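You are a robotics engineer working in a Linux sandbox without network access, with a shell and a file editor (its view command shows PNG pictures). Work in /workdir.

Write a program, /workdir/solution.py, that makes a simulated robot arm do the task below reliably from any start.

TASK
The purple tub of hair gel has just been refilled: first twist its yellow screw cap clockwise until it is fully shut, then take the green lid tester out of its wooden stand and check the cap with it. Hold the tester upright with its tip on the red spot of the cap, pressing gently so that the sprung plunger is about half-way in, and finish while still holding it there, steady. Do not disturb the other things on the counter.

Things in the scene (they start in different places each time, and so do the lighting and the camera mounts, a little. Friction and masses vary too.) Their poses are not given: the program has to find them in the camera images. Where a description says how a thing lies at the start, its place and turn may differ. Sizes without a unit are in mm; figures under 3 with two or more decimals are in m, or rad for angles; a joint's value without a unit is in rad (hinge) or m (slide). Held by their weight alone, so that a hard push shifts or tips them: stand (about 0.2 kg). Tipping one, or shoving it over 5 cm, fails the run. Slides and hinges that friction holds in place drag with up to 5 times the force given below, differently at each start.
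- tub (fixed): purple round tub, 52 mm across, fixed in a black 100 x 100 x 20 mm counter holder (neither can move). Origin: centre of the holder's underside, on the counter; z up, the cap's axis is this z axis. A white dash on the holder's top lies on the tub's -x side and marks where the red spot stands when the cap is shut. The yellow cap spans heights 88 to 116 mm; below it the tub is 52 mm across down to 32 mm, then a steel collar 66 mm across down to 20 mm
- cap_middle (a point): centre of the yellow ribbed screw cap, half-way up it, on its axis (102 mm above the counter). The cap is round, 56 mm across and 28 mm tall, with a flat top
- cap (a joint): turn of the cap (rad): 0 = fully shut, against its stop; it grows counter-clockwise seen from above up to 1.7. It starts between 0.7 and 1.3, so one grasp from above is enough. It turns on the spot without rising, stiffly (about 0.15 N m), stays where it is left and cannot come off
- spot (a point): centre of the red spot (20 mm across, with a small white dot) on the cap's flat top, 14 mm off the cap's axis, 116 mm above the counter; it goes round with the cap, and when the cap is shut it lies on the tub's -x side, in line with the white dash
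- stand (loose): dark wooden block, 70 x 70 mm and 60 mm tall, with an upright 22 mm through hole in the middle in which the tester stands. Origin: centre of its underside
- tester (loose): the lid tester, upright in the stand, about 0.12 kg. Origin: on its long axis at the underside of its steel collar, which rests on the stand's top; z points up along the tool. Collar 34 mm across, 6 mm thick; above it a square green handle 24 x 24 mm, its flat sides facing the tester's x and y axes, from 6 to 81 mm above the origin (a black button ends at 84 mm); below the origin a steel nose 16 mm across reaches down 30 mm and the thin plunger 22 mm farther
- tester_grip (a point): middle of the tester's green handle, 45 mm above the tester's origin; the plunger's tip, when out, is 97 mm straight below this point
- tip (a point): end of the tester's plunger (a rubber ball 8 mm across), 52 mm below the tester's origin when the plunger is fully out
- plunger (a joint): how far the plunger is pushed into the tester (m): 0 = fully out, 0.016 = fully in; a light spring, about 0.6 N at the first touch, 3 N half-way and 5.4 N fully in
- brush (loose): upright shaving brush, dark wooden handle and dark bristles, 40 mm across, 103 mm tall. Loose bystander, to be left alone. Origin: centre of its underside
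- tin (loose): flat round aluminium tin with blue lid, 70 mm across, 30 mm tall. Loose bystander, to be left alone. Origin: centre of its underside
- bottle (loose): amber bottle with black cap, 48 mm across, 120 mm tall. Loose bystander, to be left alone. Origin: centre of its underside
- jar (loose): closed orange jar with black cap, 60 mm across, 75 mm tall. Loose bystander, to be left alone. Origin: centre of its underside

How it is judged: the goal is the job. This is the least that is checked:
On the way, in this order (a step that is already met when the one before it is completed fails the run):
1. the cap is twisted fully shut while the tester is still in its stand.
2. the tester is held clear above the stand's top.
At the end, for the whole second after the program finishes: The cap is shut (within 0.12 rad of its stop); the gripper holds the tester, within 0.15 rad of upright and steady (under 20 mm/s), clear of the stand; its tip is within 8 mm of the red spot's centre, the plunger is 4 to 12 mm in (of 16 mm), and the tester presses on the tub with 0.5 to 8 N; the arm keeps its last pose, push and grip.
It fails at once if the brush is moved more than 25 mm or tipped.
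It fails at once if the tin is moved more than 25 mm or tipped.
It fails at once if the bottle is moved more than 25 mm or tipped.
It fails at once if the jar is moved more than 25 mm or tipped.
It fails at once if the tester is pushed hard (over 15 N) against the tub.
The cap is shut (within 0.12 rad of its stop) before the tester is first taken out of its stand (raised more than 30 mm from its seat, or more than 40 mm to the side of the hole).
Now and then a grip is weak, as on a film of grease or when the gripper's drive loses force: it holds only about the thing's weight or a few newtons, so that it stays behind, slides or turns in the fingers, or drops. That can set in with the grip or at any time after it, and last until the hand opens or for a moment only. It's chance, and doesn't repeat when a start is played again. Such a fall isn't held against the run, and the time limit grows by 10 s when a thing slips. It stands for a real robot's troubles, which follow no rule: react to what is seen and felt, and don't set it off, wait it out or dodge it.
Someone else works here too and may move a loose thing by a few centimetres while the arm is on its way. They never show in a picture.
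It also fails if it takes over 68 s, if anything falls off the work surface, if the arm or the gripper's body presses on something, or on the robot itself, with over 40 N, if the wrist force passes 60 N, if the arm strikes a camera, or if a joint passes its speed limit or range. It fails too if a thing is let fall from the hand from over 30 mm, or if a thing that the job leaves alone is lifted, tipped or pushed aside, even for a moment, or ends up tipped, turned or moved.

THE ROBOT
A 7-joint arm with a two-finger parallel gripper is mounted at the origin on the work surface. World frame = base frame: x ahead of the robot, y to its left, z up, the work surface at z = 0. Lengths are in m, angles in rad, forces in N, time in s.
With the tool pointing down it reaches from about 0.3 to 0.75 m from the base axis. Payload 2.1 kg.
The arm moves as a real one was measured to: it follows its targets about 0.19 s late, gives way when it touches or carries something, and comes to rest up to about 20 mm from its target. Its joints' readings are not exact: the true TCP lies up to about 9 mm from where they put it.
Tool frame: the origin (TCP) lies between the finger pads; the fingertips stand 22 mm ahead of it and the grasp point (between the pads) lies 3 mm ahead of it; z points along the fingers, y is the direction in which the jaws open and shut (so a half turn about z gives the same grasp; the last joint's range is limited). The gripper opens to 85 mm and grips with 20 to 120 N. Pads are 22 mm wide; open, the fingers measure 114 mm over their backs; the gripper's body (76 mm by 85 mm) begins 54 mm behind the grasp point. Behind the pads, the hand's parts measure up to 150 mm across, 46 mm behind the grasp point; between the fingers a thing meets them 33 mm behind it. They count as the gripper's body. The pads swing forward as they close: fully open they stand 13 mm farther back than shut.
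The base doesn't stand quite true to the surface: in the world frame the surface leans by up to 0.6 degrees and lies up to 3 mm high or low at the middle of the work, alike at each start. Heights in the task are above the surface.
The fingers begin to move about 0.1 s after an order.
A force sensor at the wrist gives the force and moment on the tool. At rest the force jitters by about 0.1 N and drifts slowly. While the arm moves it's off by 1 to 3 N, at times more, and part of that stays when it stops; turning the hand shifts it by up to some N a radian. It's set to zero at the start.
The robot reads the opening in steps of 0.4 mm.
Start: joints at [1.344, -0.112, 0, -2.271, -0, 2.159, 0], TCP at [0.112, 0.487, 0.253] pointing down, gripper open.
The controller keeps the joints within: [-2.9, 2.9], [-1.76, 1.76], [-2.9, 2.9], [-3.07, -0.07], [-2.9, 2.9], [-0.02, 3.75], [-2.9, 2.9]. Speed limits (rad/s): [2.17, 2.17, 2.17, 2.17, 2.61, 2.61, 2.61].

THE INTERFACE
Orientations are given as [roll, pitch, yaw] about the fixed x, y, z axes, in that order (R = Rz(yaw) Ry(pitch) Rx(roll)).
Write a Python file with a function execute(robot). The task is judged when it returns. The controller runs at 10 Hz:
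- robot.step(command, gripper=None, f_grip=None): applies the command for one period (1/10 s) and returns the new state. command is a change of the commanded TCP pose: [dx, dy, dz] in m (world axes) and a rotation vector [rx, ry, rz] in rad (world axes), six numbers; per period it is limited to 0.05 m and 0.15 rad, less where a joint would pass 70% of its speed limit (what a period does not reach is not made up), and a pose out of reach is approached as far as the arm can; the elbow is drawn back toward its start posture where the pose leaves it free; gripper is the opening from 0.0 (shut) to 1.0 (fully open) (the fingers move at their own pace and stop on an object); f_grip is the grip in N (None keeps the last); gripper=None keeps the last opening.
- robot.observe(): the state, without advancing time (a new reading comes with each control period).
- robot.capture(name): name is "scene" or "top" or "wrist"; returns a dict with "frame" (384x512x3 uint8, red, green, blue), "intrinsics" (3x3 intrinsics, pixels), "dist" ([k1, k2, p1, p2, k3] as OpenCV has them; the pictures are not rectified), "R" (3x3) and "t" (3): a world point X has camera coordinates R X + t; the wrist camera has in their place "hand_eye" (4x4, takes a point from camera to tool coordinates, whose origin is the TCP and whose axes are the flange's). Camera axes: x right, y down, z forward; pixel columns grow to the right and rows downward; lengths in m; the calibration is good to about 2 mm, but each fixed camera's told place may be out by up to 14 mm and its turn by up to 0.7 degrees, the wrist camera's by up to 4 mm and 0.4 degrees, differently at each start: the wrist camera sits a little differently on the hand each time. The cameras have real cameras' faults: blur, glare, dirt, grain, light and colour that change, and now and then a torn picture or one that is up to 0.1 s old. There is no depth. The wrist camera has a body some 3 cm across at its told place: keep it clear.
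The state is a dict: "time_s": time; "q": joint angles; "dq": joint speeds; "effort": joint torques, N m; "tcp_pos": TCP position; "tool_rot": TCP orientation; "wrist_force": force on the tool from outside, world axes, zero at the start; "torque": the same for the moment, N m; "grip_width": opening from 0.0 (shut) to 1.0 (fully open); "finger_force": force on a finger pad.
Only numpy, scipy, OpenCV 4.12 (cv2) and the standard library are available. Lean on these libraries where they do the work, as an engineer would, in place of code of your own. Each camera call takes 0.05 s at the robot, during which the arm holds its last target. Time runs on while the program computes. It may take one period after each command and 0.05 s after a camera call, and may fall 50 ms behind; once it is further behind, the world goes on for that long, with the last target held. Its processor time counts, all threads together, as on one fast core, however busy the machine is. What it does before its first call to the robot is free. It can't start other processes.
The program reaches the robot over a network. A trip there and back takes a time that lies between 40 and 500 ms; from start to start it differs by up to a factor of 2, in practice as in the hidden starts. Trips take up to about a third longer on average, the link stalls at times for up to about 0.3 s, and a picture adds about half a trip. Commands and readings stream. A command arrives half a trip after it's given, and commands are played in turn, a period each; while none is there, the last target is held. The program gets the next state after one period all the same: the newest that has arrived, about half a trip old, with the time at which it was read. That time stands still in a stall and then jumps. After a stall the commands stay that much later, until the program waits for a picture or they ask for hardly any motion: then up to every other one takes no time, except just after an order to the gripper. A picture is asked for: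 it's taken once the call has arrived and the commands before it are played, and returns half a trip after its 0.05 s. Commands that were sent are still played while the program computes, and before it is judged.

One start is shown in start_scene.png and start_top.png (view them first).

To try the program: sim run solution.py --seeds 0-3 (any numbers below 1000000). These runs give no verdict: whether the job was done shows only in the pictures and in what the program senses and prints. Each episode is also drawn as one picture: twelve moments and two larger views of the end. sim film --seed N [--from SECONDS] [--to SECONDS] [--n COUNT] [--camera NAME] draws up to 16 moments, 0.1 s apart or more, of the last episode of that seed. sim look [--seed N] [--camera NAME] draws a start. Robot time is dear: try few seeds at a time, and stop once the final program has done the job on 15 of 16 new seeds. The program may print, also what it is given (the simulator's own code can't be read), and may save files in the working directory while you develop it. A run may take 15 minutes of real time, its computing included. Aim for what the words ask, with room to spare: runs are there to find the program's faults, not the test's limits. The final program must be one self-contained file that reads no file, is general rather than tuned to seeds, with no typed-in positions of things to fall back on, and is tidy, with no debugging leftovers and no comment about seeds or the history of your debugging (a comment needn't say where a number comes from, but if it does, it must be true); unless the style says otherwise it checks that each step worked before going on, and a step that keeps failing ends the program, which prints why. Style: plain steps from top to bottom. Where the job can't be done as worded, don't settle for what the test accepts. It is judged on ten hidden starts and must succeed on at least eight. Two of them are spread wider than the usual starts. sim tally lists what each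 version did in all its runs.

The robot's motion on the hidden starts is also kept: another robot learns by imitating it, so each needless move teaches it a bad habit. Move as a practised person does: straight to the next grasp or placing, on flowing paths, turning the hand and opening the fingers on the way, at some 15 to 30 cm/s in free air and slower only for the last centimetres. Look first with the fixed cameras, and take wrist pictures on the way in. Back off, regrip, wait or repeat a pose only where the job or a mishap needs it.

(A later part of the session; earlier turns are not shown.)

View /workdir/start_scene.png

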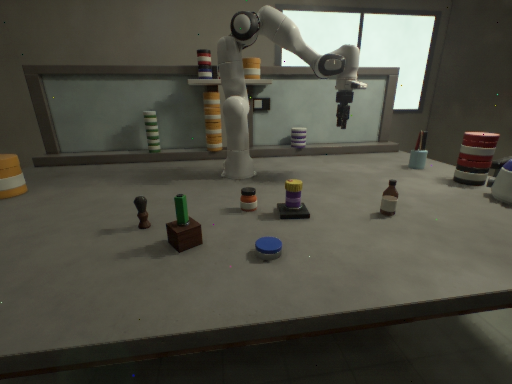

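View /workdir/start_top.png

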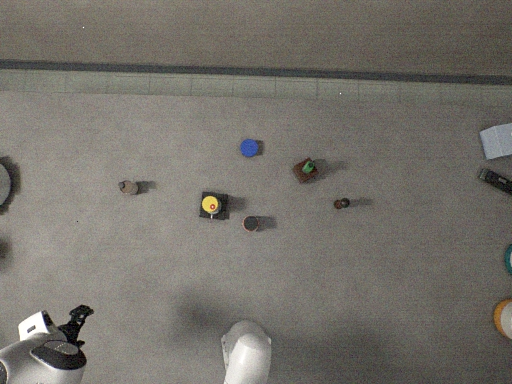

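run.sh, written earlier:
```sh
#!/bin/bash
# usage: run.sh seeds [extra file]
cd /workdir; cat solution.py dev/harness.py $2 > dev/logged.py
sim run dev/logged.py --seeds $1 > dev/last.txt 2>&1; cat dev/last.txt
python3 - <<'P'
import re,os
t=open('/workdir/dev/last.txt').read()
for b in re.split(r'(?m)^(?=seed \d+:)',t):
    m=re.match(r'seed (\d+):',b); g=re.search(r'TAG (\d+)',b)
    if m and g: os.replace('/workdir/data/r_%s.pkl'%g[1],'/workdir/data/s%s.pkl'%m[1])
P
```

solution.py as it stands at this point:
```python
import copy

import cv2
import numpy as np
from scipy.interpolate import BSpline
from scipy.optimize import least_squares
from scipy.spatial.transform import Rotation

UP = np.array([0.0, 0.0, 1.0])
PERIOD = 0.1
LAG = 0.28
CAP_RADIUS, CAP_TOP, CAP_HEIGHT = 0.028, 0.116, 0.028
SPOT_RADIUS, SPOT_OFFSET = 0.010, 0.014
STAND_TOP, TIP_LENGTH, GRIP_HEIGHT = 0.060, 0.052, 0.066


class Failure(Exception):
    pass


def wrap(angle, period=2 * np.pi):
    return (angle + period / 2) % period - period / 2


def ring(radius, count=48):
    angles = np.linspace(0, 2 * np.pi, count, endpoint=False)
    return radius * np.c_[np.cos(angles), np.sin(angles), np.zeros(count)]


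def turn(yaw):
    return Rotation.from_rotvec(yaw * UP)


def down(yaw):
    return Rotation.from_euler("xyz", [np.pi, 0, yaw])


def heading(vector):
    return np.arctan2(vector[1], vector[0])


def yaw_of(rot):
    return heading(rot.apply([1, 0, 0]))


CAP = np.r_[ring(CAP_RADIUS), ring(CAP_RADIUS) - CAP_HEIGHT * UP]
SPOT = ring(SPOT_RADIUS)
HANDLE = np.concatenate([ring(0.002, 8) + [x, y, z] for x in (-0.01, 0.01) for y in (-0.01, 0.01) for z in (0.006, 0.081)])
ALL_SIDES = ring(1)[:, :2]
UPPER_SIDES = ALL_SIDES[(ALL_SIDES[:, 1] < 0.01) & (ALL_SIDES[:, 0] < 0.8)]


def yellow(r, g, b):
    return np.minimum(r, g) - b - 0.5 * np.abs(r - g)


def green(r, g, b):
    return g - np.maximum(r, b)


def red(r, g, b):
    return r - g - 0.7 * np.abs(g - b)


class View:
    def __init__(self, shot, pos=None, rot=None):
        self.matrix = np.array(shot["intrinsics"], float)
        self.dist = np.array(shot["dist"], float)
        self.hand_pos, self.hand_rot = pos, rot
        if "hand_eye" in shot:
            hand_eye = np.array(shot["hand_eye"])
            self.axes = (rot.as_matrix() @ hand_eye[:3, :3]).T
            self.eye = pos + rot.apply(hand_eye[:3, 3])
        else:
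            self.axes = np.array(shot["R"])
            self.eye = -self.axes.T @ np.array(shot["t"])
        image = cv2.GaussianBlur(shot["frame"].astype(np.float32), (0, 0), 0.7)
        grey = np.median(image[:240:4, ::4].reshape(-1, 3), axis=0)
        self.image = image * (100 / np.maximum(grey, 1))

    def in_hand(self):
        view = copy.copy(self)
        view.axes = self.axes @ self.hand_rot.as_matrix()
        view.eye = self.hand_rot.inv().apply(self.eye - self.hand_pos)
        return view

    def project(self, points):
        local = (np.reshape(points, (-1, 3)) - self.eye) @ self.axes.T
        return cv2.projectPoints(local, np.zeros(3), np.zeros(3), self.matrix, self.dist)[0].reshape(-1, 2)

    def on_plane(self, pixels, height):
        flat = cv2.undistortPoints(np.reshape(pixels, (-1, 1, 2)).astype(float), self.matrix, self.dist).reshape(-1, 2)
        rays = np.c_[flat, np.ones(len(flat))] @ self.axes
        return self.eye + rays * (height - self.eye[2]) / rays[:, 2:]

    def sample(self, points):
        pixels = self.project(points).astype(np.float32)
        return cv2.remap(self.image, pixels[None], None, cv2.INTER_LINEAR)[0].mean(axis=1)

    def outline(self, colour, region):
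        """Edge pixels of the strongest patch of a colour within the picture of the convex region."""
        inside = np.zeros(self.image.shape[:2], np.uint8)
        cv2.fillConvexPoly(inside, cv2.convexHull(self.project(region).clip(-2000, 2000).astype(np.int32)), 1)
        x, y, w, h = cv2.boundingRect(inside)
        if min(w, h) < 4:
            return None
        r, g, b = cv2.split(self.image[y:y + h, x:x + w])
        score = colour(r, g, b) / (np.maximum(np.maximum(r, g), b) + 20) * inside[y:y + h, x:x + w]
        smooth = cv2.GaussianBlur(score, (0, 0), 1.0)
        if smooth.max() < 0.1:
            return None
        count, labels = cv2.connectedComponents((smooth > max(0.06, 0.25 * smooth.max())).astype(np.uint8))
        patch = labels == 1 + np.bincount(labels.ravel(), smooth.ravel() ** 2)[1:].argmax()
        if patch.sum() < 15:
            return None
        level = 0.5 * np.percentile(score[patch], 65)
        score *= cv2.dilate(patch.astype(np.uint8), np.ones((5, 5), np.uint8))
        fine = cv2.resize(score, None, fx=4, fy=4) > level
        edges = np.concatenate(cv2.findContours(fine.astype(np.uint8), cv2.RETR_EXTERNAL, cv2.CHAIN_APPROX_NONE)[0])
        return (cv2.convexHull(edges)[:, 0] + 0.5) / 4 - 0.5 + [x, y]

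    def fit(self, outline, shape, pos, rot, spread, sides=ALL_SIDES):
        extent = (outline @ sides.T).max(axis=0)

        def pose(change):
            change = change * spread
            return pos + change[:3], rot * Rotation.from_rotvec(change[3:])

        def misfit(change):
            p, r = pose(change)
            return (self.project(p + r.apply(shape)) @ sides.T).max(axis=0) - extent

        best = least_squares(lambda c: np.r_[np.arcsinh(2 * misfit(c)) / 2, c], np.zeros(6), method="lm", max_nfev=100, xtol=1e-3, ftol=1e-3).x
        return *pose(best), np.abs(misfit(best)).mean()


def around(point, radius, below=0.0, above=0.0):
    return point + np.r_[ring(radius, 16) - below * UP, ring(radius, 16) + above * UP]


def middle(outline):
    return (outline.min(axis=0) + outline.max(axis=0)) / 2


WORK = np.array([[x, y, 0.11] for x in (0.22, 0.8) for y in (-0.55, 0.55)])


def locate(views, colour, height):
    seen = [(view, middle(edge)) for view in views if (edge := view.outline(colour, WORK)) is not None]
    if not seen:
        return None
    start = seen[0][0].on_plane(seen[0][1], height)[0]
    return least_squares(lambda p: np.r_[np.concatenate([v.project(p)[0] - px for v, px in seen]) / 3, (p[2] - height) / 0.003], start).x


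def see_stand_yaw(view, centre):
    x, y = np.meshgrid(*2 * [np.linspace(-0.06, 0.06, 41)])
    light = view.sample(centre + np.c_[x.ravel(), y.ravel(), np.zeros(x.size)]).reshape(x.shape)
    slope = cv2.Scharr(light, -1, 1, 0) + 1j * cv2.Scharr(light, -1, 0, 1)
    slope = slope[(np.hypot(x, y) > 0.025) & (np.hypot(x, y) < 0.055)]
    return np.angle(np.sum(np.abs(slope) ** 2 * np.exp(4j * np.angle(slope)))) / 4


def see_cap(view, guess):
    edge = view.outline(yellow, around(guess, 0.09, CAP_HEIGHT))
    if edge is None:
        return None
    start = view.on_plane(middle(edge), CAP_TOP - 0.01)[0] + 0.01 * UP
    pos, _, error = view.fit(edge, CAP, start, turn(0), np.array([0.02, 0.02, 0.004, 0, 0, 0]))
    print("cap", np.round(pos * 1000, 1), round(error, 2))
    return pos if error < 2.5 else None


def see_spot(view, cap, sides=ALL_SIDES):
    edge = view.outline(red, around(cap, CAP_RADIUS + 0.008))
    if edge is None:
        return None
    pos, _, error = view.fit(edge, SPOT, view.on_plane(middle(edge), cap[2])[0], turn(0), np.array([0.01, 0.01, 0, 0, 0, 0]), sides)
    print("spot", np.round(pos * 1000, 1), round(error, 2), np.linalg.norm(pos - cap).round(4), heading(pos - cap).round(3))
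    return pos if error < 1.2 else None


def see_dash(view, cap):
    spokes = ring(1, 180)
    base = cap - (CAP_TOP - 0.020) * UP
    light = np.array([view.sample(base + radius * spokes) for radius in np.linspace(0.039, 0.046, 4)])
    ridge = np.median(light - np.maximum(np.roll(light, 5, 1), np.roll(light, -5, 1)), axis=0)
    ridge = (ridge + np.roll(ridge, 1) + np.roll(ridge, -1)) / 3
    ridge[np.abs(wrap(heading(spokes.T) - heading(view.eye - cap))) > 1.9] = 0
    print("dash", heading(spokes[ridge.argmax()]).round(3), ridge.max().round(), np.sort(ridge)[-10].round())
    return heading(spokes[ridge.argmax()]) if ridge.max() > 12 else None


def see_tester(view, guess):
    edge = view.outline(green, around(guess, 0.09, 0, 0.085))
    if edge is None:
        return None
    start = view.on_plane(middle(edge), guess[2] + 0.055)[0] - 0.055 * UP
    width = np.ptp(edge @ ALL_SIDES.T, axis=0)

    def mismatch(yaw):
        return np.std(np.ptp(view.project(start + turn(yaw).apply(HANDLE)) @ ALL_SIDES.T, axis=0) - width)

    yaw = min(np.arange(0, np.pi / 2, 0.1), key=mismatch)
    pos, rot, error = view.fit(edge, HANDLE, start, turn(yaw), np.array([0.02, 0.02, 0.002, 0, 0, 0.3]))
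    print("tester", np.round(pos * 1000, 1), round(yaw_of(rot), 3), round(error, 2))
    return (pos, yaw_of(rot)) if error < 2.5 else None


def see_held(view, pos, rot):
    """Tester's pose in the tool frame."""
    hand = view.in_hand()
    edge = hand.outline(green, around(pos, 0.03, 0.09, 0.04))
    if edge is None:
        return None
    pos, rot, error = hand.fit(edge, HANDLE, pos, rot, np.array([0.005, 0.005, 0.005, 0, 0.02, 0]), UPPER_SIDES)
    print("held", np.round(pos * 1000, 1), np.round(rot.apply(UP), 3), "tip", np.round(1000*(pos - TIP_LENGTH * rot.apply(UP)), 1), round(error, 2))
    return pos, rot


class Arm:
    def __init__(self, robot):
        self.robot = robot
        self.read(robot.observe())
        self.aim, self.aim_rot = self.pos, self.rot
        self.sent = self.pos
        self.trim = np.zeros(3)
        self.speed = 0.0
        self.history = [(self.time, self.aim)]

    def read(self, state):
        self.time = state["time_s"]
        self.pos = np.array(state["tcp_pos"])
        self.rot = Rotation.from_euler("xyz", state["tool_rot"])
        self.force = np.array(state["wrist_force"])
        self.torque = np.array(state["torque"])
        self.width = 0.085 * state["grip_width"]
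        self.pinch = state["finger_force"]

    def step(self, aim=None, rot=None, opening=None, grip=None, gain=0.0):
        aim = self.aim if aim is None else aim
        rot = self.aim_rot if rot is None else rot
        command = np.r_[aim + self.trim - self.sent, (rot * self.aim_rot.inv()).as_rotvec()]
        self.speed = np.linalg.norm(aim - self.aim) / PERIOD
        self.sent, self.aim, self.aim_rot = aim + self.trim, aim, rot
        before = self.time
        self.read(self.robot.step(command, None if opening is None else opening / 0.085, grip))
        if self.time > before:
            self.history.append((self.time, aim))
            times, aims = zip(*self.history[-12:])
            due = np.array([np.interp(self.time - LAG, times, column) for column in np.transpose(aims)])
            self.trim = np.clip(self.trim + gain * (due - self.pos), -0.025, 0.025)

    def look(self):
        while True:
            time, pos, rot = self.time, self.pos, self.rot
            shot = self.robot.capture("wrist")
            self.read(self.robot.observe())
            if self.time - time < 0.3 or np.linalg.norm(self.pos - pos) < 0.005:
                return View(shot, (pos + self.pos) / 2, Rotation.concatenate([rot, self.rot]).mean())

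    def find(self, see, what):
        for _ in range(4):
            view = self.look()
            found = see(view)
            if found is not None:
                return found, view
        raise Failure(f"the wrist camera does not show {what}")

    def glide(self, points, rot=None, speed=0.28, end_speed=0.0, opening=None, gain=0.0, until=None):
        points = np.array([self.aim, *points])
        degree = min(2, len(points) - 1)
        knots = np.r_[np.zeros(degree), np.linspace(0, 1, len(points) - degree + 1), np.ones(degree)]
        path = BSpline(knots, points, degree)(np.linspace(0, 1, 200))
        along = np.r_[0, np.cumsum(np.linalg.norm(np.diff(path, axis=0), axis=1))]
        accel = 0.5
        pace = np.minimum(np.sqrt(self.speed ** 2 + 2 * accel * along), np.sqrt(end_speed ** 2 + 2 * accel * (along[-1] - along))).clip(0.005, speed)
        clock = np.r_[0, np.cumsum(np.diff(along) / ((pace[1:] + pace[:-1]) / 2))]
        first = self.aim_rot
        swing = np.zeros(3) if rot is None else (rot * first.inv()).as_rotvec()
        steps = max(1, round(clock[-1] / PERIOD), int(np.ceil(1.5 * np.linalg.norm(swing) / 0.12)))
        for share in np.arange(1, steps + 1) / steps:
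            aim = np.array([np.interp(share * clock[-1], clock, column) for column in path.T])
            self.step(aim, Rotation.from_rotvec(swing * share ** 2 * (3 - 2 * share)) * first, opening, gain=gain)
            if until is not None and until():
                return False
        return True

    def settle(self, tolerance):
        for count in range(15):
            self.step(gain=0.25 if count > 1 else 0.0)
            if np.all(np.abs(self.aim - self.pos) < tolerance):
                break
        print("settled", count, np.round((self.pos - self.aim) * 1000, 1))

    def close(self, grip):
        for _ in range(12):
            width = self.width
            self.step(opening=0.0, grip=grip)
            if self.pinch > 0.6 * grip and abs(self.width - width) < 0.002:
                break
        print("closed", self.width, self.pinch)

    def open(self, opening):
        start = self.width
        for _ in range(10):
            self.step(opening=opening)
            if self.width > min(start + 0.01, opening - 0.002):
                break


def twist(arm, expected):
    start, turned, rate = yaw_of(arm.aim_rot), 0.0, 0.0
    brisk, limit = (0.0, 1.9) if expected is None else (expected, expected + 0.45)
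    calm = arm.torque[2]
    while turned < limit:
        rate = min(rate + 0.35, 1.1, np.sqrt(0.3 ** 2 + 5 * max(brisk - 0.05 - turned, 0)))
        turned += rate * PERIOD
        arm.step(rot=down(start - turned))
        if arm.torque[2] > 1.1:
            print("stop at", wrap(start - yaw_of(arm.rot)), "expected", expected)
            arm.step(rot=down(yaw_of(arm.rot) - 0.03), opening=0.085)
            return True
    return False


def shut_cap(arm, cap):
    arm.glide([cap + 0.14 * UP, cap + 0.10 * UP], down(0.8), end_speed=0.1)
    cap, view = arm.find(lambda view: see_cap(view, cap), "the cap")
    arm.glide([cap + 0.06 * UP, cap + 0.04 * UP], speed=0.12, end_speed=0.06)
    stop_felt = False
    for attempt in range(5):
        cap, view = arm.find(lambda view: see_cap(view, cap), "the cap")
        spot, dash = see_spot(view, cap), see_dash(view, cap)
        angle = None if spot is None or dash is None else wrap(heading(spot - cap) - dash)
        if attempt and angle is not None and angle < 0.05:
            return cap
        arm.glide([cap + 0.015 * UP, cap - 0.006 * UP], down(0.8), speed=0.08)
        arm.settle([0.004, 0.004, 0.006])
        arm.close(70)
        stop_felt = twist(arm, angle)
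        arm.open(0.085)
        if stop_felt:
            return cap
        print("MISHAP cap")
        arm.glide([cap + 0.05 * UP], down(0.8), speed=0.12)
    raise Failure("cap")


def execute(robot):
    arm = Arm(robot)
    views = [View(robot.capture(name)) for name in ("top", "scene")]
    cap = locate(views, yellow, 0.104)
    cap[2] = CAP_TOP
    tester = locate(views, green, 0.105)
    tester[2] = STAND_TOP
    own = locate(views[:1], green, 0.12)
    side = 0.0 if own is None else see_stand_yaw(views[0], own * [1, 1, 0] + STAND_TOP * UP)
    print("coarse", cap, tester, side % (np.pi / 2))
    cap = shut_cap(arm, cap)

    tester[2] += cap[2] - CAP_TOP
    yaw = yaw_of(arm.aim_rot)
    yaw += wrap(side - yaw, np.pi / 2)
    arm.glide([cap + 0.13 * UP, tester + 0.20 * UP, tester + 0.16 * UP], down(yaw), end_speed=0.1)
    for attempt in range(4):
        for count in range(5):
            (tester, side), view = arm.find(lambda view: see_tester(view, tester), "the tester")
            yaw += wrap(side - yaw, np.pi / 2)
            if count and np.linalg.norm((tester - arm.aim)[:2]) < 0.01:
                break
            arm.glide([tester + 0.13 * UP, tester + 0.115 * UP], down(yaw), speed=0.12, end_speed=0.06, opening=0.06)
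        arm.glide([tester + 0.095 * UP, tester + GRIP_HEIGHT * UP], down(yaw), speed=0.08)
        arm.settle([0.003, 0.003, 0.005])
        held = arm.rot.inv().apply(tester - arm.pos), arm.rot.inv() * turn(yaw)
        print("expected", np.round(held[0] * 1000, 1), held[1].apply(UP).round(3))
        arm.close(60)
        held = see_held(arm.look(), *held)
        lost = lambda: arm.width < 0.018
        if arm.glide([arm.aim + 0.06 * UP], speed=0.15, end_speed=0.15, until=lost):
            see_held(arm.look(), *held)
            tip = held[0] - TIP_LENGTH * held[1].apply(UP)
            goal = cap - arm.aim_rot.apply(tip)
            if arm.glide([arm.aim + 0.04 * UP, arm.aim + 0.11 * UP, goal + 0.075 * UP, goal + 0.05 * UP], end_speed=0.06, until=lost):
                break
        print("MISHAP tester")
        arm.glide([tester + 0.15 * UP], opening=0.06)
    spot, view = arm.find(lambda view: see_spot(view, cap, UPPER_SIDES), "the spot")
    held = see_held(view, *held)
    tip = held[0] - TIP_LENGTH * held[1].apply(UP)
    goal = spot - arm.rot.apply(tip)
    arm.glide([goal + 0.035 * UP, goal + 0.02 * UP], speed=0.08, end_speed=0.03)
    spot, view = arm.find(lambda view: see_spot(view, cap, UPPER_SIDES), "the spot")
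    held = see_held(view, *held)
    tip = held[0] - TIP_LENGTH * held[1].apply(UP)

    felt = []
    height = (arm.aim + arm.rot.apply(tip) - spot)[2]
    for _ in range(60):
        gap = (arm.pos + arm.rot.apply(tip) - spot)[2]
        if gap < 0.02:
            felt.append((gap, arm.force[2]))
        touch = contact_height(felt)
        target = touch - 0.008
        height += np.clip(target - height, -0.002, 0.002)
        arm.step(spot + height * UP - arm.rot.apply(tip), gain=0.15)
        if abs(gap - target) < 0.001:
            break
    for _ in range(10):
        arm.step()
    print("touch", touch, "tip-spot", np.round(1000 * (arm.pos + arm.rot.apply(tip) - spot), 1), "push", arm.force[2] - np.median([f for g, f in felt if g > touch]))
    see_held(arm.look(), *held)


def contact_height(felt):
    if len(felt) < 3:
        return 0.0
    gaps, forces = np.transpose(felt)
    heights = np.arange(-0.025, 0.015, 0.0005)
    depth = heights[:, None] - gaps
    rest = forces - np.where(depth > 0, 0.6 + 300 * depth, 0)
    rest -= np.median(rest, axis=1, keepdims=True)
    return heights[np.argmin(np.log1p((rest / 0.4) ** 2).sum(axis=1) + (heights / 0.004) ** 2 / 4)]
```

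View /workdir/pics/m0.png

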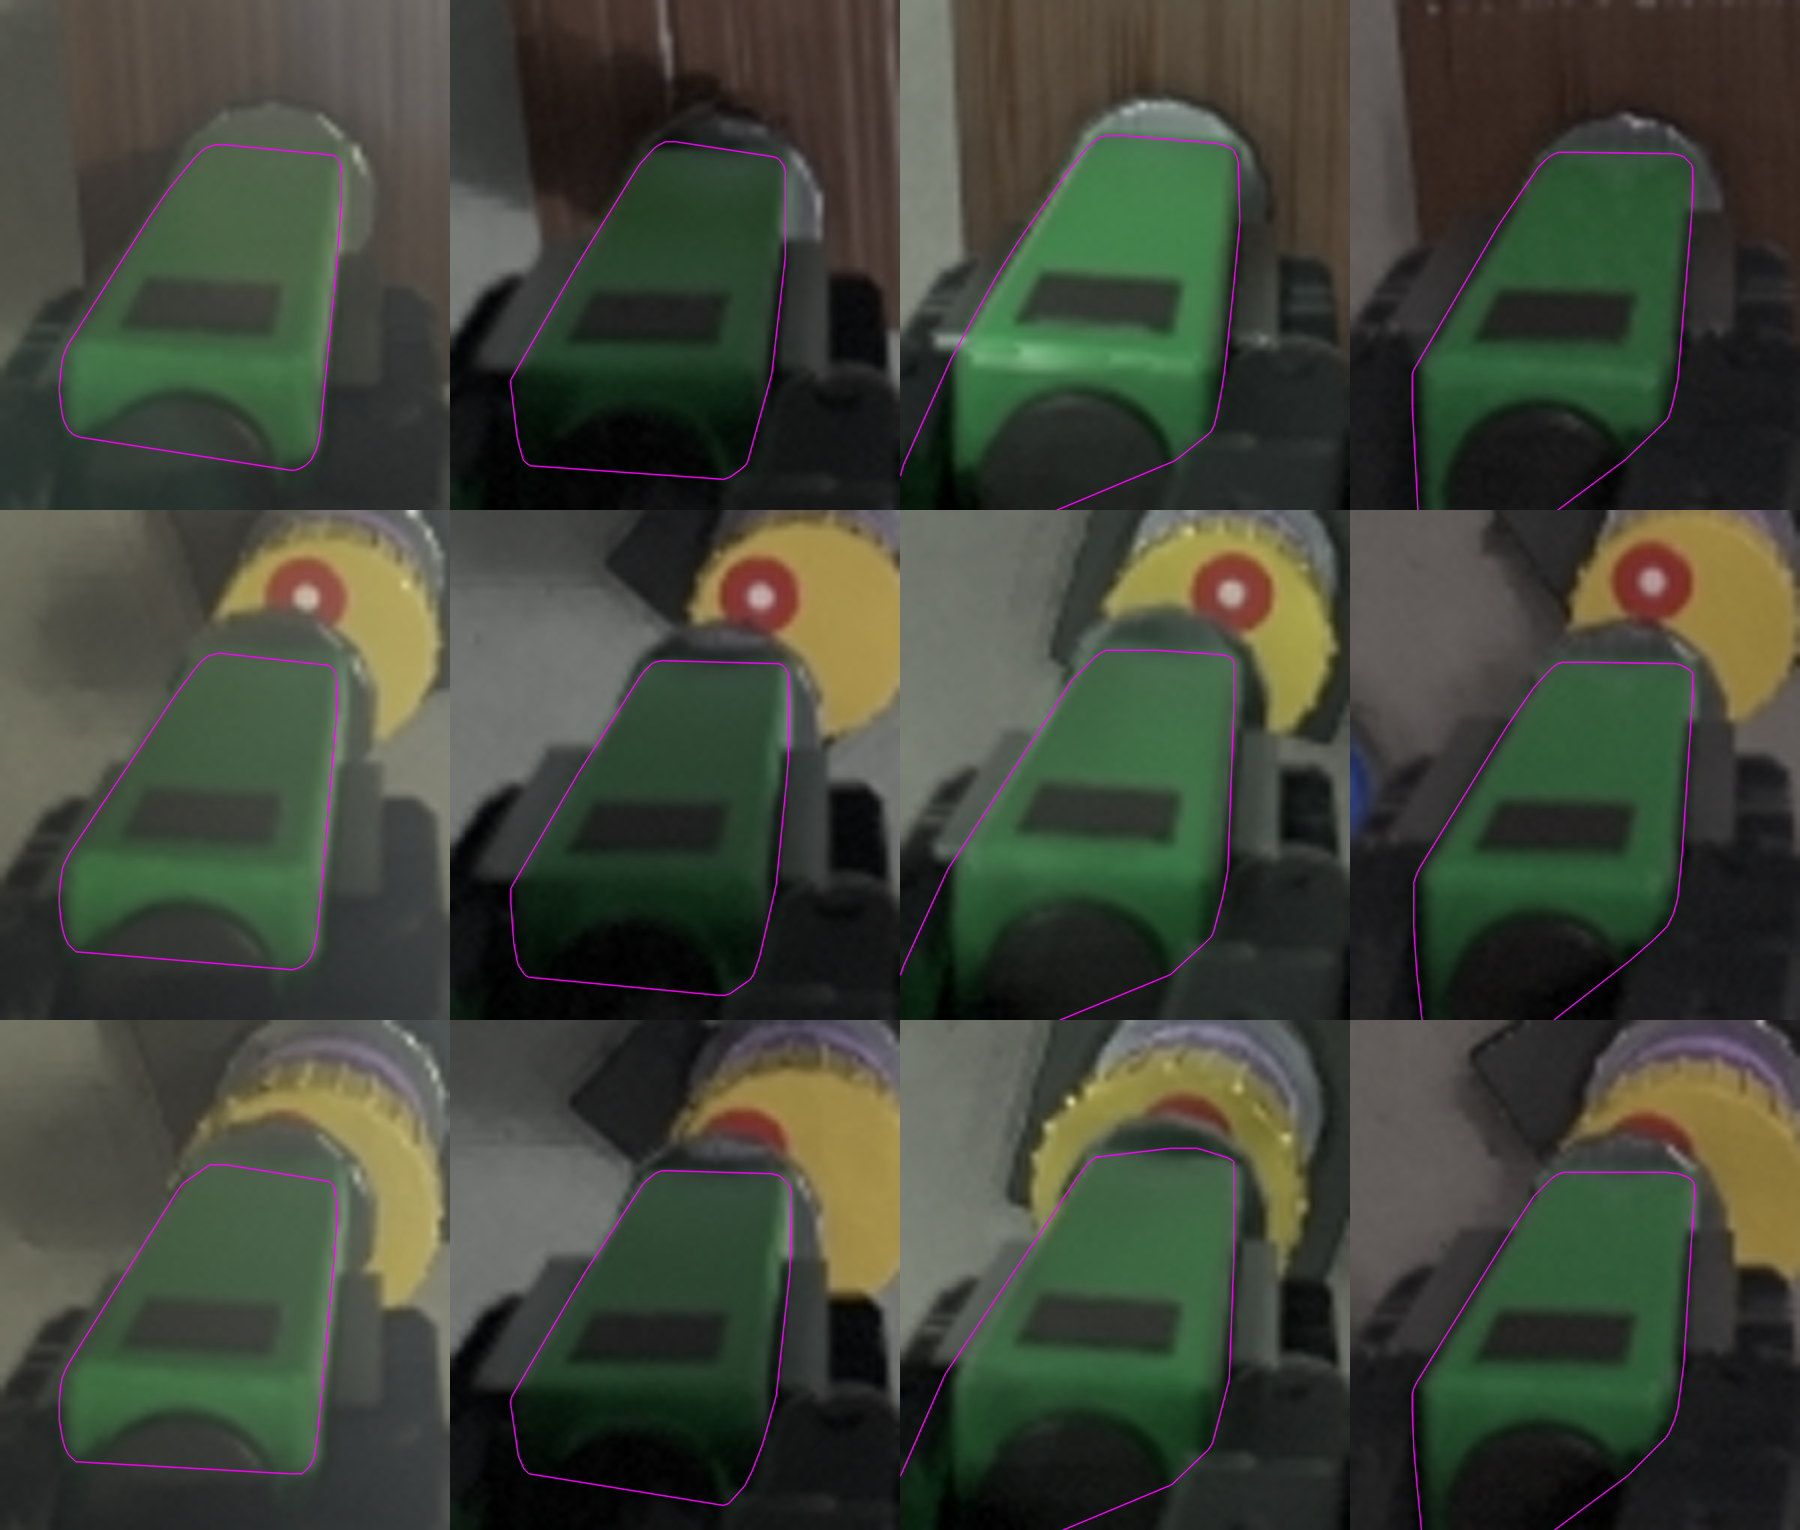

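```bash
cd /workdir; python3 - <<'EOF'
s=open('solution.py').read()
s=s.replace("np.maximum(np.maximum(r, g), b) + 20)","np.maximum(np.maximum(r, g), b) + 50)")
s=s.replace("smooth.max() < 0.1:","smooth.max() < 0.08:").replace("max(0.06, 0.25","max(0.05, 0.25")
s=s.replace("UPPER_SIDES = ALL_SIDES[(ALL_SIDES[:, 1] < 0.01) & (ALL_SIDES[:, 0] < 0.8)]","UPPER_SIDES = ALL_SIDES[(ALL_SIDES[:, 1] < -0.1) & (ALL_SIDES[:, 0] > -0.75)]")
s=s.replace("HANDLE = np.concatenate([ring(0.002, 8) + [x, y, z] for x in (-0.01, 0.01) for y in (-0.01, 0.01) for z in (0.006, 0.081)])",
"HANDLE = np.concatenate([ring(radius, 8) + [x, y, z] for x in (-0.009, 0.009) for y in (-0.009, 0.009) for radius, z in ((0.003, 0.007), (0.003, 0.078), (0.001, 0.081))])")
s=s.replace("np.array([0.005, 0.005, 0.005, 0, 0.02, 0]), UPPER_SIDES","np.array([0.005, 0.005, 0, 0, 0, 0]), UPPER_SIDES")
s=s.replace("""        held = arm.rot.inv().apply(tester - arm.pos), arm.rot.inv() * turn(yaw)
        print("expected", np.round(held[0] * 1000, 1), held[1].apply(UP).round(3))
        arm.close(60)
""","""        arm.close(60)
        lean = arm.rot.inv().apply(UP)[0]
        held = arm.rot.inv().apply(tester - arm.pos), Rotation.from_euler("xy", [np.pi, -lean])
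        print("expected", np.round(held[0] * 1000, 1), held[1].apply(UP).round(3), lean)
""")
s=s.replace("see_tester(view, tester), \"the tester\")","see_tester(view, np.r_[tester[:2], cap[2] - CAP_TOP + STAND_TOP]), \"the tester\")")
s=s.replace("""        arm.step(spot + height * UP - arm.rot.apply(tip), gain=0.15)""","""        arm.step(spot + height * UP + slant * target - arm.rot.apply(tip), gain=0.15)""")
s=s.replace("""    felt = []
""","""    felt = []
    slant = (view.eye - spot) / (view.eye - spot)[2] - UP
""").replace("slant * target","slant * touch")
open('solution.py','w').write(s)
EOF
dev/run.sh 6-17 | grep -v -e 'drawn'
```

```text
seed 6: ran (21.77 s, 0.3 s of it while the program computed)
  peaks (forces smoothed over 0.04 s; joint_speed as a share of its limit): {'wrist_N': 10.31, 'joint_speed': 0.41}
  printed:
    0.0 coarse [0.48506094 0.25586581 0.116     ] [ 0.54264509 -0.07561312  0.06      ] 1.3645825
    2.9 cap [499.4 259.1 117. ] 0.69
    3.5 cap [498.9 257.9 117.4] 0.73
    3.5 spot [489.8 246.  117.4] 0.64 0.0149 -2.226
    3.5 dash 2.862 53.0 0.0
    4.4 settled 1 [-1.7 -1.4  4.8]
    5.0 closed 0.05419496487119438 80.1749038696289
    7.2 stop at 1.3066588285323615 expected 1.1950218894750586
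    9.6 tester [557.  -75.4  60.6] 0.602 0.59
    10.8 tester [553.5 -81.7  60.3] 0.745 1.6
    11.8 settled 1 [-1.9 -1.7  3. ]
    12.4 closed 0.0231231850117096 58.2700914144516
    12.4 expected [ 0.8 -2.1 65.1] [-0.004 -0.    -1.   ] -0.0037978650920740204
    12.6 held [-0.4 -1.6 65.1] [-0.004 -0.    -1.   ] tip [ -0.2  -1.6 117.1] 0.19
    13.3 held [-0.9 -1.6 65.1] [-0.004 -0.    -1.   ] tip [ -0.7  -1.6 117.1] 0.24
    15.6 spot [490.7 255.  117.4] 0.16 0.0087 -2.808
    15.6 held [ 0.3 -1.2 65.1] [-0.004 -0.    -1.   ] tip [  0.5  -1.2 117.1] 0.09
    16.2 spot [488.7 257.1 117.4] 0.11 0.0102 -3.064
    16.2 held [ 0.1 -1.5 65.1] [-0.004 -0.    -1.   ] tip [  0.3  -1.5 117.1] 0.08
    20.1 touch -0.002999999999999982 tip-spot [  0.4  -0.4 -10.7] push 2.942322961362003
    20.4 held [ 0.  -1.5 65.1] [-0.004 -0.    -1.   ] tip [  0.2  -1.5 117.1] 0.14
    TAG 97317
seed 7: ran (22.42 s, 0.68 s of it while the program computed)
  peaks (forces smoothed over 0.04 s; joint_speed as a share of its limit): {'wrist_N': 10.98, 'joint_speed': 0.41}
  printed:
    0.0 coarse [ 0.44384024 -0.04251689  0.116     ] [0.42704835 0.31930896 0.06      ] 0.36699536
    4.1 cap [455.8 -45.9 114.9] 0.67
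    4.9 cap [454.  -47.2 116.9] 0.82
    4.9 spot [443.5 -58.2 116.9] 0.58 0.0152 -2.338
    4.9 dash 3.037 56.0 0.0
    5.8 settled 2 [-3.3  0.3  2.4]
    6.4 closed 0.05419496487119438 75.69122314453125
    8.2 stop at 0.9841021000820112 expected 0.9082663835846709
    10.8 tester [442.2 311.2  58.9] -0.034 0.37
    11.9 tester [440.5 315.2  58.8] 0.131 0.67
    12.9 settled 1 [-1.7  0.6  4.9]
    13.5 closed 0.0231231850117096 58.55438768863678
    13.5 expected [ 2.1  0.2 64.8] [-0.016 -0.    -1.   ] -0.015699437892285926
    13.7 held [ 1.2  1.7 64.8] [-0.016 -0.    -1.   ] tip [  2.1   1.7 116.8] 0.19
    14.4 held [ 0.4  1.5 64.8] [-0.016 -0.    -1.   ] tip [  1.2   1.5 116.8] 0.25
    16.4 spot [441.8 -42.2 116.9] 0.19 0.0132 2.75
    16.4 held [ 0.5  2.2 64.8] [-0.016 -0.    -1.   ] tip [  1.3   2.2 116.8] 0.42
    17.1 spot [441.4 -49.7 116.9] 0.13 0.0128 -2.95
    17.1 held [-1.   0.7 64.8] [-0.016 -0.    -1.   ] tip [ -0.2   0.7 116.8] 0.21
    20.9 touch 0.0005000000000000213 tip-spot [ 0.7 -0.6 -7. ] push 2.9164398850847557
    21.1 held [ 0.1  1.8 64.8] [-0.016 -0.    -1.   ] tip [  0.9   1.8 116.8] 0.41
    TAG 82131
seed 8: ran (21.83 s, 0.12 s of it while the program computed)
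  peaks (forces smoothed over 0.04 s; joint_speed as a share of its limit): {'wrist_N': 12.94, 'joint_speed': 0.4}
  printed:
    0.0 coarse [0.40405856 0.35714048 0.116     ] [ 0.57683251 -0.14998022  0.06      ] 1.344318
    2.0 cap [408.8 362.1 114. ] 0.66
    3.2 cap [408.  360.9 116.4] 0.61
    3.2 spot [408.  346.3 116.4] 0.73 0.0146 -1.571
    3.2 dash -2.304 93.0 0.0
    4.0 settled 1 [-1.1 -1.6  3.4]
    4.6 closed 0.05419496487119438 79.2879331111908
    6.3 stop at 0.8339632520088207 expected 0.7332525033238153
    9.4 tester [ 580.7 -155.9   58.7] 0.983 0.41
    10.0 tester [ 580.9 -157.4   57.7] 1.047 0.53
    10.9 settled 1 [-1.6  0.2  2.9]
    11.5 closed 0.0231231850117096 59.04095113277435
    11.5 expected [ 2.1  0.2 64.1] [-0.015 -0.    -1.   ] -0.014728173640513955
    11.9 held [ 2.   2.2 64.1] [-0.015 -0.    -1.   ] tip [  2.7   2.2 116.1] 0.14
    12.5 held [ 1.8  1.9 64.1] [-0.015 -0.    -1.   ] tip [  2.6   1.9 116.1] 0.15
    15.2 spot [402.3 343.6 116.4] 0.16 0.0182 -1.889
    15.2 held [ 1.6  0.5 64.1] [-0.015 -0.    -1.   ] tip [  2.4   0.5 116.1] 0.21
    15.8 spot [400.1 346.4 116.4] 0.16 0.0165 -2.069
    15.8 held [ 1.5  0.5 64.1] [-0.015 -0.    -1.   ] tip [  2.2   0.5 116.1] 0.21
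    20.2 touch -0.006999999999999985 tip-spot [  1.4  -0.9 -14.8] push 2.9455242989691888
    20.5 held [ 1.7  0.7 64.1] [-0.015 -0.    -1.   ] tip [  2.5   0.7 116.1] 0.41
    TAG 00556
seed 9: ran (23.01 s, 0.23 s of it while the program computed)
  peaks (forces smoothed over 0.04 s; joint_speed as a share of its limit): {'wrist_N': 10.31, 'joint_speed': 0.42}
  printed:
    0.0 coarse [ 0.50387695 -0.15767941  0.116     ] [0.50215238 0.26901638 0.06      ] 0.48163038
    3.6 cap [ 497.8 -161.   115.6] 0.79
    4.3 cap [ 500.1 -162.8  116.6] 0.71
    4.3 spot [ 498.8 -177.7  116.6] 0.08 0.0149 -1.658
    4.3 dash -2.723 81.0 0.0
    5.1 settled 1 [-3.5  1.   5.2]
    5.7 closed 0.05455626463700235 77.8636085987091
    8.0 stop at 1.2173509801665503 expected 1.0649322476666399
    10.6 tester [504.2 261.9  59.5] 1.364 0.68
    11.7 tester [500.7 265.4  61.3] 1.402 0.41
    13.1 settled 6 [-2.9 -0.8 -1.6]
    13.6 closed 0.0231231850117096 62.28455901145935
    13.6 expected [-2.9 -1.1 65.6] [ 0.016 -0.    -1.   ] 0.01613487006668465
    13.8 held [-2.5 -2.4 65.6] [ 0.016 -0.    -1.   ] tip [ -3.3  -2.4 117.6] 0.21
    14.5 held [-3.  -2.8 65.6] [ 0.016 -0.    -1.   ] tip [ -3.8  -2.8 117.6] 0.24
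    16.9 spot [ 488.7 -173.3  116.6] 0.12 0.0155 -2.397
    16.9 held [-4.1 -3.1 65.6] [ 0.016 -0.    -1.   ] tip [ -5.   -3.1 117.6] 0.08
    17.7 spot [ 487.9 -173.6  116.6] 0.03 0.0162 -2.416
    17.7 held [-4.1 -3.  65.6] [ 0.016 -0.    -1.   ] tip [ -4.9  -3.  117.6] 0.1
    21.4 touch 0.0020000000000000226 tip-spot [ 0.1  0.2 -5.5] push 2.9259779019960486
    21.6 held [-4.3 -3.4 65.6] [ 0.016 -0.    -1.   ] tip [ -5.2  -3.4 117.6] 0.1
    TAG 31579
seed 10: ran (24.07 s, 0.12 s of it while the program computed)
  peaks (forces smoothed over 0.04 s; joint_speed as a share of its limit): {'wrist_N': 14.85, 'joint_speed': 0.39}
  printed:
    0.0 coarse [0.63217829 0.23599244 0.116     ] [ 0.43984883 -0.28528672  0.06      ] 0.41066036
    3.0 cap [634.7 230.4 116.7] 0.8
    3.6 cap [641.1 225.6 115.4] 0.85
    3.6 spot [633.8 213.3 115.4] 0.85 0.0143 -2.111
    3.6 dash 3.072 96.0 0.0
    4.5 settled 1 [-2.3  1.1  0.4]
    5.2 closed 0.05455626463700235 83.05445551872253
    7.3 stop at 1.169743368298585 expected 1.1008519864842734
    10.9 tester [ 447.2 -306.7   57.7] 0.578 0.47
    11.7 tester [ 448.8 -306.2   59.9] 0.525 0.3
    12.6 settled 1 [-2.8 -1.3  2.9]
    13.2 closed 0.0231231850117096 61.29365801811218
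    13.2 expected [ 1.1 -2.4 65. ] [-0.011 -0.    -1.   ] -0.011435101824103766
    13.4 held [-0.4  2.4 65. ] [-0.011 -0.    -1.   ] tip [1.00e-01 2.40e+00 1.17e+02] 0.09
    14.1 held [-0.6  2.3 65. ] [-0.011 -0.    -1.   ] tip [  0.    2.3 117. ] 0.09
    16.9 spot [625.4 219.  115.4] 0.17 0.0171 -2.749
    16.9 held [-0.8  1.1 65. ] [-0.011 -0.    -1.   ] tip [ -0.2   1.1 117. ] 0.14
    17.5 spot [625.1 220.5 115.4] 0.15 0.0168 -2.836
    17.5 held [-0.6  1.2 65. ] [-0.011 -0.    -1.   ] tip [ -0.    1.2 117. ] 0.08
    22.6 touch 2.0816681711721685e-17 tip-spot [-0.7 -0.8 -7.6] push 2.9653678387215967
    22.8 held [-0.7  1.2 65. ] [-0.011 -0.    -1.   ] tip [-1.00e-01  1.20e+00  1.17e+02] 0.1
    TAG 15943
seed 11: ran (26.91 s, 0.12 s of it while the program computed)
  peaks (forces smoothed over 0.04 s; joint_speed as a share of its limit): {'wrist_N': 14.86, 'joint_speed': 0.39}
  printed:
    0.0 coarse [0.59145276 0.16653061 0.116     ] [ 0.46292992 -0.04091322  0.06      ] 0.0
    3.0 cap [603.4 179.9 116.7] 0.71
    3.7 cap [606.5 175.9 117.1] 0.7
    3.7 spot [592.4 170.9 117.1] 0.84 0.015 -2.799
    3.7 dash 2.688 94.0 0.0
    5.4 settled 9 [-3.   1.2 -2.6]
    6.1 closed 0.05419496487119438 83.07862043380737
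    7.9 stop at 0.8723978861121449 expected 0.7963695976919496
    10.4 tester [486.3 -33.7  60.2] 1.361 0.43
    11.1 tester [484.7 -35.8  59.2] 1.463 0.49
    12.8 settled 9 [ 2.8  0.1 -0.6]
    13.4 closed 0.023845784543325525 57.589271664619446
    13.4 expected [ 2.3 -0.6 61.9] [-0.02 -0.   -1.  ] -0.019802877635082906
    13.7 held [ 1.9 -1.3 61.9] [-0.02 -0.   -1.  ] tip [  2.9  -1.3 113.9] 0.08
    14.3 held [-4.  -2.5 61.9] [-0.02 -0.   -1.  ] tip [ -2.9  -2.5 113.9] 0.27
    14.5 MISHAP tester
    15.0 tester [484.5 -33.7  59.2] 1.52 0.53
    15.7 tester [487.6 -34.4  59.2] 1.493 0.39
    17.5 settled 10 [-3.   0.3 -0.8]
    18.1 closed 0.0231231850117096 58.517477998975664
    18.1 expected [-1.4 -0.3 68.5] [-0.005 -0.    -1.   ] -0.005227560123541294
    18.3 held [-2.  -1.6 68.5] [-0.005 -0.    -1.   ] tip [ -1.8  -1.6 120.5] 0.2
    19.3 held [-2.1 -1.5 68.5] [-0.005 -0.    -1.   ] tip [ -1.8  -1.5 120.5] 0.24
    20.9 spot [596.1 172.5 117.1] 0.19 0.011 -2.83
    20.9 held [-1.8 -1.5 68.5] [-0.005 -0.    -1.   ] tip [ -1.6  -1.5 120.5] 0.15
    21.6 spot [599.9 179.8 117.1] 0.16 0.0077 2.606
    21.6 held [-2.2 -0.9 68.5] [-0.005 -0.    -1.   ] tip [ -1.9  -0.9 120.5] 0.39
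    25.3 touch -0.0024999999999999814 tip-spot [  3.7   0.1 -11.3] push 3.288243312999964
    25.5 held [-2.4 -1.  68.5] [-0.005 -0.    -1.   ] tip [ -2.1  -1.  120.5] 0.4
    TAG 71026
seed 12: ran (23.89 s)
  peaks (forces smoothed over 0.04 s; joint_speed as a share of its limit): {'wrist_N': 15.7, 'joint_speed': 0.41}
  printed:
    0.0 coarse [ 0.53624771 -0.23408354  0.116     ] [0.38344811 0.35426221 0.06      ] 1.2224606
    3.9 cap [ 532.3 -237.2  117.5] 1.27
    4.5 cap [ 536.8 -246.7  119.8] 0.7
    4.5 spot [ 522.5 -250.5  119.8] 0.66 0.0148 -2.877
    4.5 dash 2.653 89.0 0.0
    5.8 settled 6 [-3.4  3.3 -3.2]
    6.3 closed 0.05419496487119438 84.73205208778381
    8.1 stop at 0.8587237616551331 expected 0.7529588551639446
    11.5 tester [392.  345.5  62.5] 0.549 1.02
    12.5 tester [387.6 350.3  61.7] 0.645 0.66
    14.1 settled 7 [ 1.4 -2.3  2.4]
    14.7 closed 0.023845784543325525 61.29664893262088
    14.7 expected [-0.1 -0.  67.7] [ 0.008 -0.    -1.   ] 0.008368098107069927
    14.8 held [-1.6 -1.  67.7] [ 0.008 -0.    -1.   ] tip [ -2.   -1.  119.7] 0.51
    15.4 held [-2.1 -1.1 67.7] [ 0.008 -0.    -1.   ] tip [ -2.5  -1.1 119.7] 0.54
    18.3 spot [ 524.1 -242.3  119.8] 0.11 0.0134 2.812
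    18.3 held [-3.1 -1.6 67.7] [ 0.008 -0.    -1.   ] tip [ -3.5  -1.6 119.7] 0.26
    18.9 spot [ 524.4 -242.4  119.8] 0.12 0.0131 2.811
    18.9 held [-2.9 -1.7 67.7] [ 0.008 -0.    -1.   ] tip [ -3.3  -1.7 119.7] 0.32
    22.4 touch 0.003500000000000024 tip-spot [ 1.4  0.8 -5. ] push 2.8117041875565327
    22.6 held [-2.4 -1.6 67.7] [ 0.008 -0.    -1.   ] tip [ -2.8  -1.6 119.7] 0.23
    TAG 90871
seed 13: ran (21.79 s, 0.2 s of it while the program computed)
  peaks (forces smoothed over 0.04 s; joint_speed as a share of its limit): {'wrist_N': 10.33, 'joint_speed': 0.41}
  printed:
    0.0 coarse [ 0.59128316 -0.08314022  0.116     ] [0.64684143 0.19198336 0.06      ] 1.0417206
    3.5 cap [586.2 -92.1 115.9] 0.71
    4.3 cap [585.3 -91.2 117.4] 0.66
    4.3 spot [ 574.  -101.1  117.4] 0.54 0.015 -2.423
    4.3 dash 3.002 92.0 0.0
    5.2 settled 1 [-3.   0.   3.1]
    5.7 closed 0.05455626463700235 78.48010182380676
    7.7 stop at 0.9785769441185259 expected 0.858385378692053
    10.2 tester [647.6 167.   61.1] 0.433 0.61
    11.1 tester [648.6 185.1  63.2] 0.399 0.41
    11.6 tester [648.8 184.9  63. ] 0.408 0.49
    12.5 settled 1 [-1.1 -2.4  1.7]
    13.1 closed 0.0231231850117096 61.59648299217224
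    13.1 expected [-2.9 -2.3 64.1] [ 0.014 -0.    -1.   ] 0.01409250490654581
    13.2 held [-1.8 -3.1 64.1] [ 0.014 -0.    -1.   ] tip [ -2.5  -3.1 116.1] 0.08
    14.2 held [-2.3 -2.2 64.1] [ 0.014 -0.    -1.   ] tip [ -3.   -2.2 116.1] 0.1
    15.9 spot [576.4 -92.6 117.4] 0.1 0.009 -2.98
    15.9 held [-2.7 -2.6 64.1] [ 0.014 -0.    -1.   ] tip [ -3.4  -2.6 116.1] 0.14
    16.5 spot [575.7 -94.  117.4] 0.09 0.01 -2.859
    16.5 held [-2.6 -2.5 64.1] [ 0.014 -0.    -1.   ] tip [ -3.3  -2.5 116.1] 0.13
    20.2 touch 0.003500000000000024 tip-spot [-1.4  1.1 -4.4] push 3.1270196068803404
    20.4 held [-2.5 -2.7 64.1] [ 0.014 -0.    -1.   ] tip [ -3.3  -2.7 116.1] 0.14
    TAG 77742
seed 14: ran (23.0 s)
  peaks (forces smoothed over 0.04 s; joint_speed as a share of its limit): {'wrist_N': 10.24, 'joint_speed': 0.42}
  printed:
    0.0 coarse [ 0.4751962  -0.24844941  0.116     ] [0.48945564 0.25288978 0.06      ] 0.21931022
    3.8 cap [ 481.7 -256.5  114.1] 0.79
    4.6 cap [ 481.6 -257.1  116.9] 0.72
    4.6 spot [ 474.3 -270.6  116.9] 0.33 0.0153 -2.069
    4.6 dash -3.072 43.0 0.0
    5.4 settled 1 [-3.3  1.4  4.7]
    5.9 closed 0.05455626463700235 77.25162506103516
    8.0 stop at 1.1580375697883802 expected 1.0030989809732596
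    10.9 tester [510.9 239.7  59.9] 0.54 0.39
    11.6 tester [507.7 247.9  60.3] 0.505 0.5
    12.5 settled 1 [-2.1  0.1  3.4]
    13.1 closed 0.0231231850117096 60.386871099472046
    13.1 expected [ 2.1  0.4 64.9] [-0.015 -0.    -1.   ] -0.015233276574120965
    13.3 held [ 1.4 -0.9 64.9] [-0.015 -0.    -1.   ] tip [  2.2  -0.9 116.9] 0.2
    14.0 held [ 0.8 -1.1 64.9] [-0.015 -0.    -1.   ] tip [  1.6  -1.1 116.9] 0.26
    16.9 spot [ 467.9 -260.4  116.9] 0.09 0.0141 -2.91
    16.9 held [-0.3 -0.9 64.9] [-0.015 -0.    -1.   ] tip [  0.5  -0.9 116.9] 0.16
    17.5 spot [ 466.2 -260.7  116.9] 0.11 0.0158 -2.912
    17.5 held [-0.  -1.4 64.9] [-0.015 -0.    -1.   ] tip [  0.8  -1.4 116.9] 0.2
    21.3 touch 0.0020000000000000226 tip-spot [-0.1  0.2 -5.6] push 3.073631248250897
    21.7 held [-0.  -1.2 64.9] [-0.015 -0.    -1.   ] tip [  0.7  -1.2 116.9] 0.09
    TAG 83055
seed 15: ran (22.66 s)
  peaks (forces smoothed over 0.04 s; joint_speed as a share of its limit): {'wrist_N': 14.27, 'joint_speed': 0.4}
  printed:
    0.0 coarse [0.51953415 0.22200169 0.116     ] [ 0.48674012 -0.29991752  0.06      ] 1.394397
    2.6 cap [533.4 216.6 114.1] 0.56
    3.4 cap [531.  216.  117.3] 0.71
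    3.4 spot [518.4 207.3 117.3] 0.55 0.0153 -2.537
    3.4 dash 2.548 47.0 0.0
    4.3 settled 2 [-1.8 -1.2  1. ]
    4.8 closed 0.05419496487119438 79.79236364364624
    7.2 stop at 1.2836524108353444 expected 1.1980875720222919
    10.8 tester [ 489.8 -315.4   59.6] 1.429 0.71
    11.5 tester [ 488.1 -314.2   61.5] 1.45 0.61
    12.4 settled 1 [-1.9  0.3  3. ]
    13.0 closed 0.0231231850117096 58.96980106830597
    13.0 expected [ 1.8  1.3 64.3] [-0.018 -0.    -1.   ] -0.017611425191721954
    13.2 held [ 1.3  4.  64.3] [-0.018 -0.    -1.   ] tip [  2.3   4.  116.3] 0.14
    13.9 held [ 0.9  3.8 64.3] [-0.018 -0.    -1.   ] tip [  1.8   3.8 116.3] 0.09
    16.6 spot [519.3 215.4 117.3] 0.14 0.0117 -3.089
    16.6 held [ 3.8  5.9 64.3] [-0.018 -0.    -1.   ] tip [  4.7   5.9 116.3] 0.22
    17.2 spot [519.  219.3 117.3] 0.13 0.0124 2.872
    17.2 held [ 1.8  3.8 64.3] [-0.018 -0.    -1.   ] tip [  2.7   3.8 116.3] 0.11
    21.1 touch -0.002999999999999982 tip-spot [  2.    0.3 -10.9] push 2.934590147957848
    21.3 held [ 1.3  3.5 64.3] [-0.018 -0.    -1.   ] tip [  2.2   3.5 116.3] 0.21
    TAG 20004
seed 16: ran (25.12 s)
  peaks (forces smoothed over 0.04 s; joint_speed as a share of its limit): {'wrist_N': 13.58, 'joint_speed': 0.41}
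  printed:
    0.0 coarse [ 0.57208265 -0.27916113  0.116     ] [0.6299807 0.2732687 0.06     ] 0.39114875
    4.0 cap [ 582.2 -280.8  117.4] 0.62
    4.7 cap [ 581.9 -283.4  120.8] 0.66
    4.7 spot [ 569.1 -290.6  120.8] 0.63 0.0147 -2.629
    4.7 dash 2.618 88.0 0.0
    6.0 settled 6 [-3.6  2.3 -4.4]
    6.6 closed 0.05419496487119438 83.16110730171204
    8.6 stop at 1.1064834611017949 expected 1.03569179519471
    12.3 tester [643.1 269.4  62.5] 1.389 0.52
    13.3 tester [640.7 269.7  62. ] 0.11 0.67
    14.9 settled 8 [ 3.  -1.   1.6]
    15.5 closed 0.024207084309133486 57.25404739379883
    15.5 expected [ 0.9  2.8 64.4] [-0.012 -0.    -1.   ] -0.011687578076956886
    15.7 held [ 0.7  0.2 64.4] [-0.012 -0.    -1.   ] tip [  1.3   0.2 116.4] 0.49
    16.4 held [ 0.3  0.  64.4] [-0.012 -0.    -1.   ] tip [  0.9   0.  116.4] 0.54
    19.0 spot [ 572.3 -277.8  120.8] 0.16 0.0111 2.615
    19.0 held [ 0.4  0.4 64.4] [-0.012 -0.    -1.   ] tip [  1.    0.4 116.4] 0.45
    19.6 spot [ 570.8 -280.3  120.8] 0.14 0.0116 2.865
    19.6 held [ 0.7  0.6 64.4] [-0.012 -0.    -1.   ] tip [  1.3   0.6 116.4] 0.34
    23.6 touch -0.0004999999999999796 tip-spot [ 0.7  1.4 -8.1] push 2.978240495571578
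    23.8 held [ 0.4  1.1 64.4] [-0.012 -0.    -1.   ] tip [  1.    1.1 116.4] 0.67
    TAG 89573
seed 17: ran (23.38 s)
  peaks (forces smoothed over 0.04 s; joint_speed as a share of its limit): {'wrist_N': 15.89, 'joint_speed': 0.4}
  printed:
    0.0 coarse [0.60476235 0.16098547 0.116     ] [ 0.42484389 -0.16383933  0.06      ] 0.15995707
    3.0 cap [621.2 148.5 116.2] 0.84
    3.8 cap [622.4 148.5 119.4] 0.67
    3.8 spot [611.8 137.7 119.4] 0.58 0.0151 -2.349
    3.8 dash 2.723 83.0 0.0
    5.2 settled 7 [-3.7  0.9 -2.2]
    5.8 closed 0.05383366510538642 84.23872590065002
    8.1 stop at 1.3135083472315516 expected 1.2110176951297884
    11.1 tester [ 441.7 -174.1   64.8] 1.104 0.39
    12.1 tester [ 440.4 -174.7   64.3] 1.147 0.35
    13.8 settled 9 [ 1.9 -0.8  0.3]
    14.4 closed 0.0231231850117096 59.04017508029938
    14.4 expected [ 2.  -1.1 63.3] [-0.018 -0.    -1.   ] -0.017557480002266597
    14.6 held [ 1.9  0.  63.3] [-0.018 -0.    -1.   ] tip [  2.8   0.  115.3] 0.14
    15.3 held [ 1.8 -0.1 63.3] [-0.018 -0.    -1.   ] tip [ 2.700e+00 -1.000e-01  1.153e+02] 0.19
    17.4 spot [610.2 151.  119.4] 0.17 0.0125 2.934
    17.4 held [ 1.4 -0.6 63.3] [-0.018 -0.    -1.   ] tip [  2.3  -0.6 115.3] 0.2
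    18.1 spot [611.6 152.9 119.4] 0.12 0.0117 2.749
    18.1 held [ 1.1 -0.3 63.3] [-0.018 -0.    -1.   ] tip [  2.   -0.3 115.3] 0.26
    21.8 touch 0.0005000000000000213 tip-spot [-0.  -1.  -7.2] push 3.0545404253958646
    22.1 held [ 1.2 -0.3 63.3] [-0.018 -0.    -1.   ] tip [  2.1  -0.3 115.3] 0.25
    TAG 16338
12 run
```

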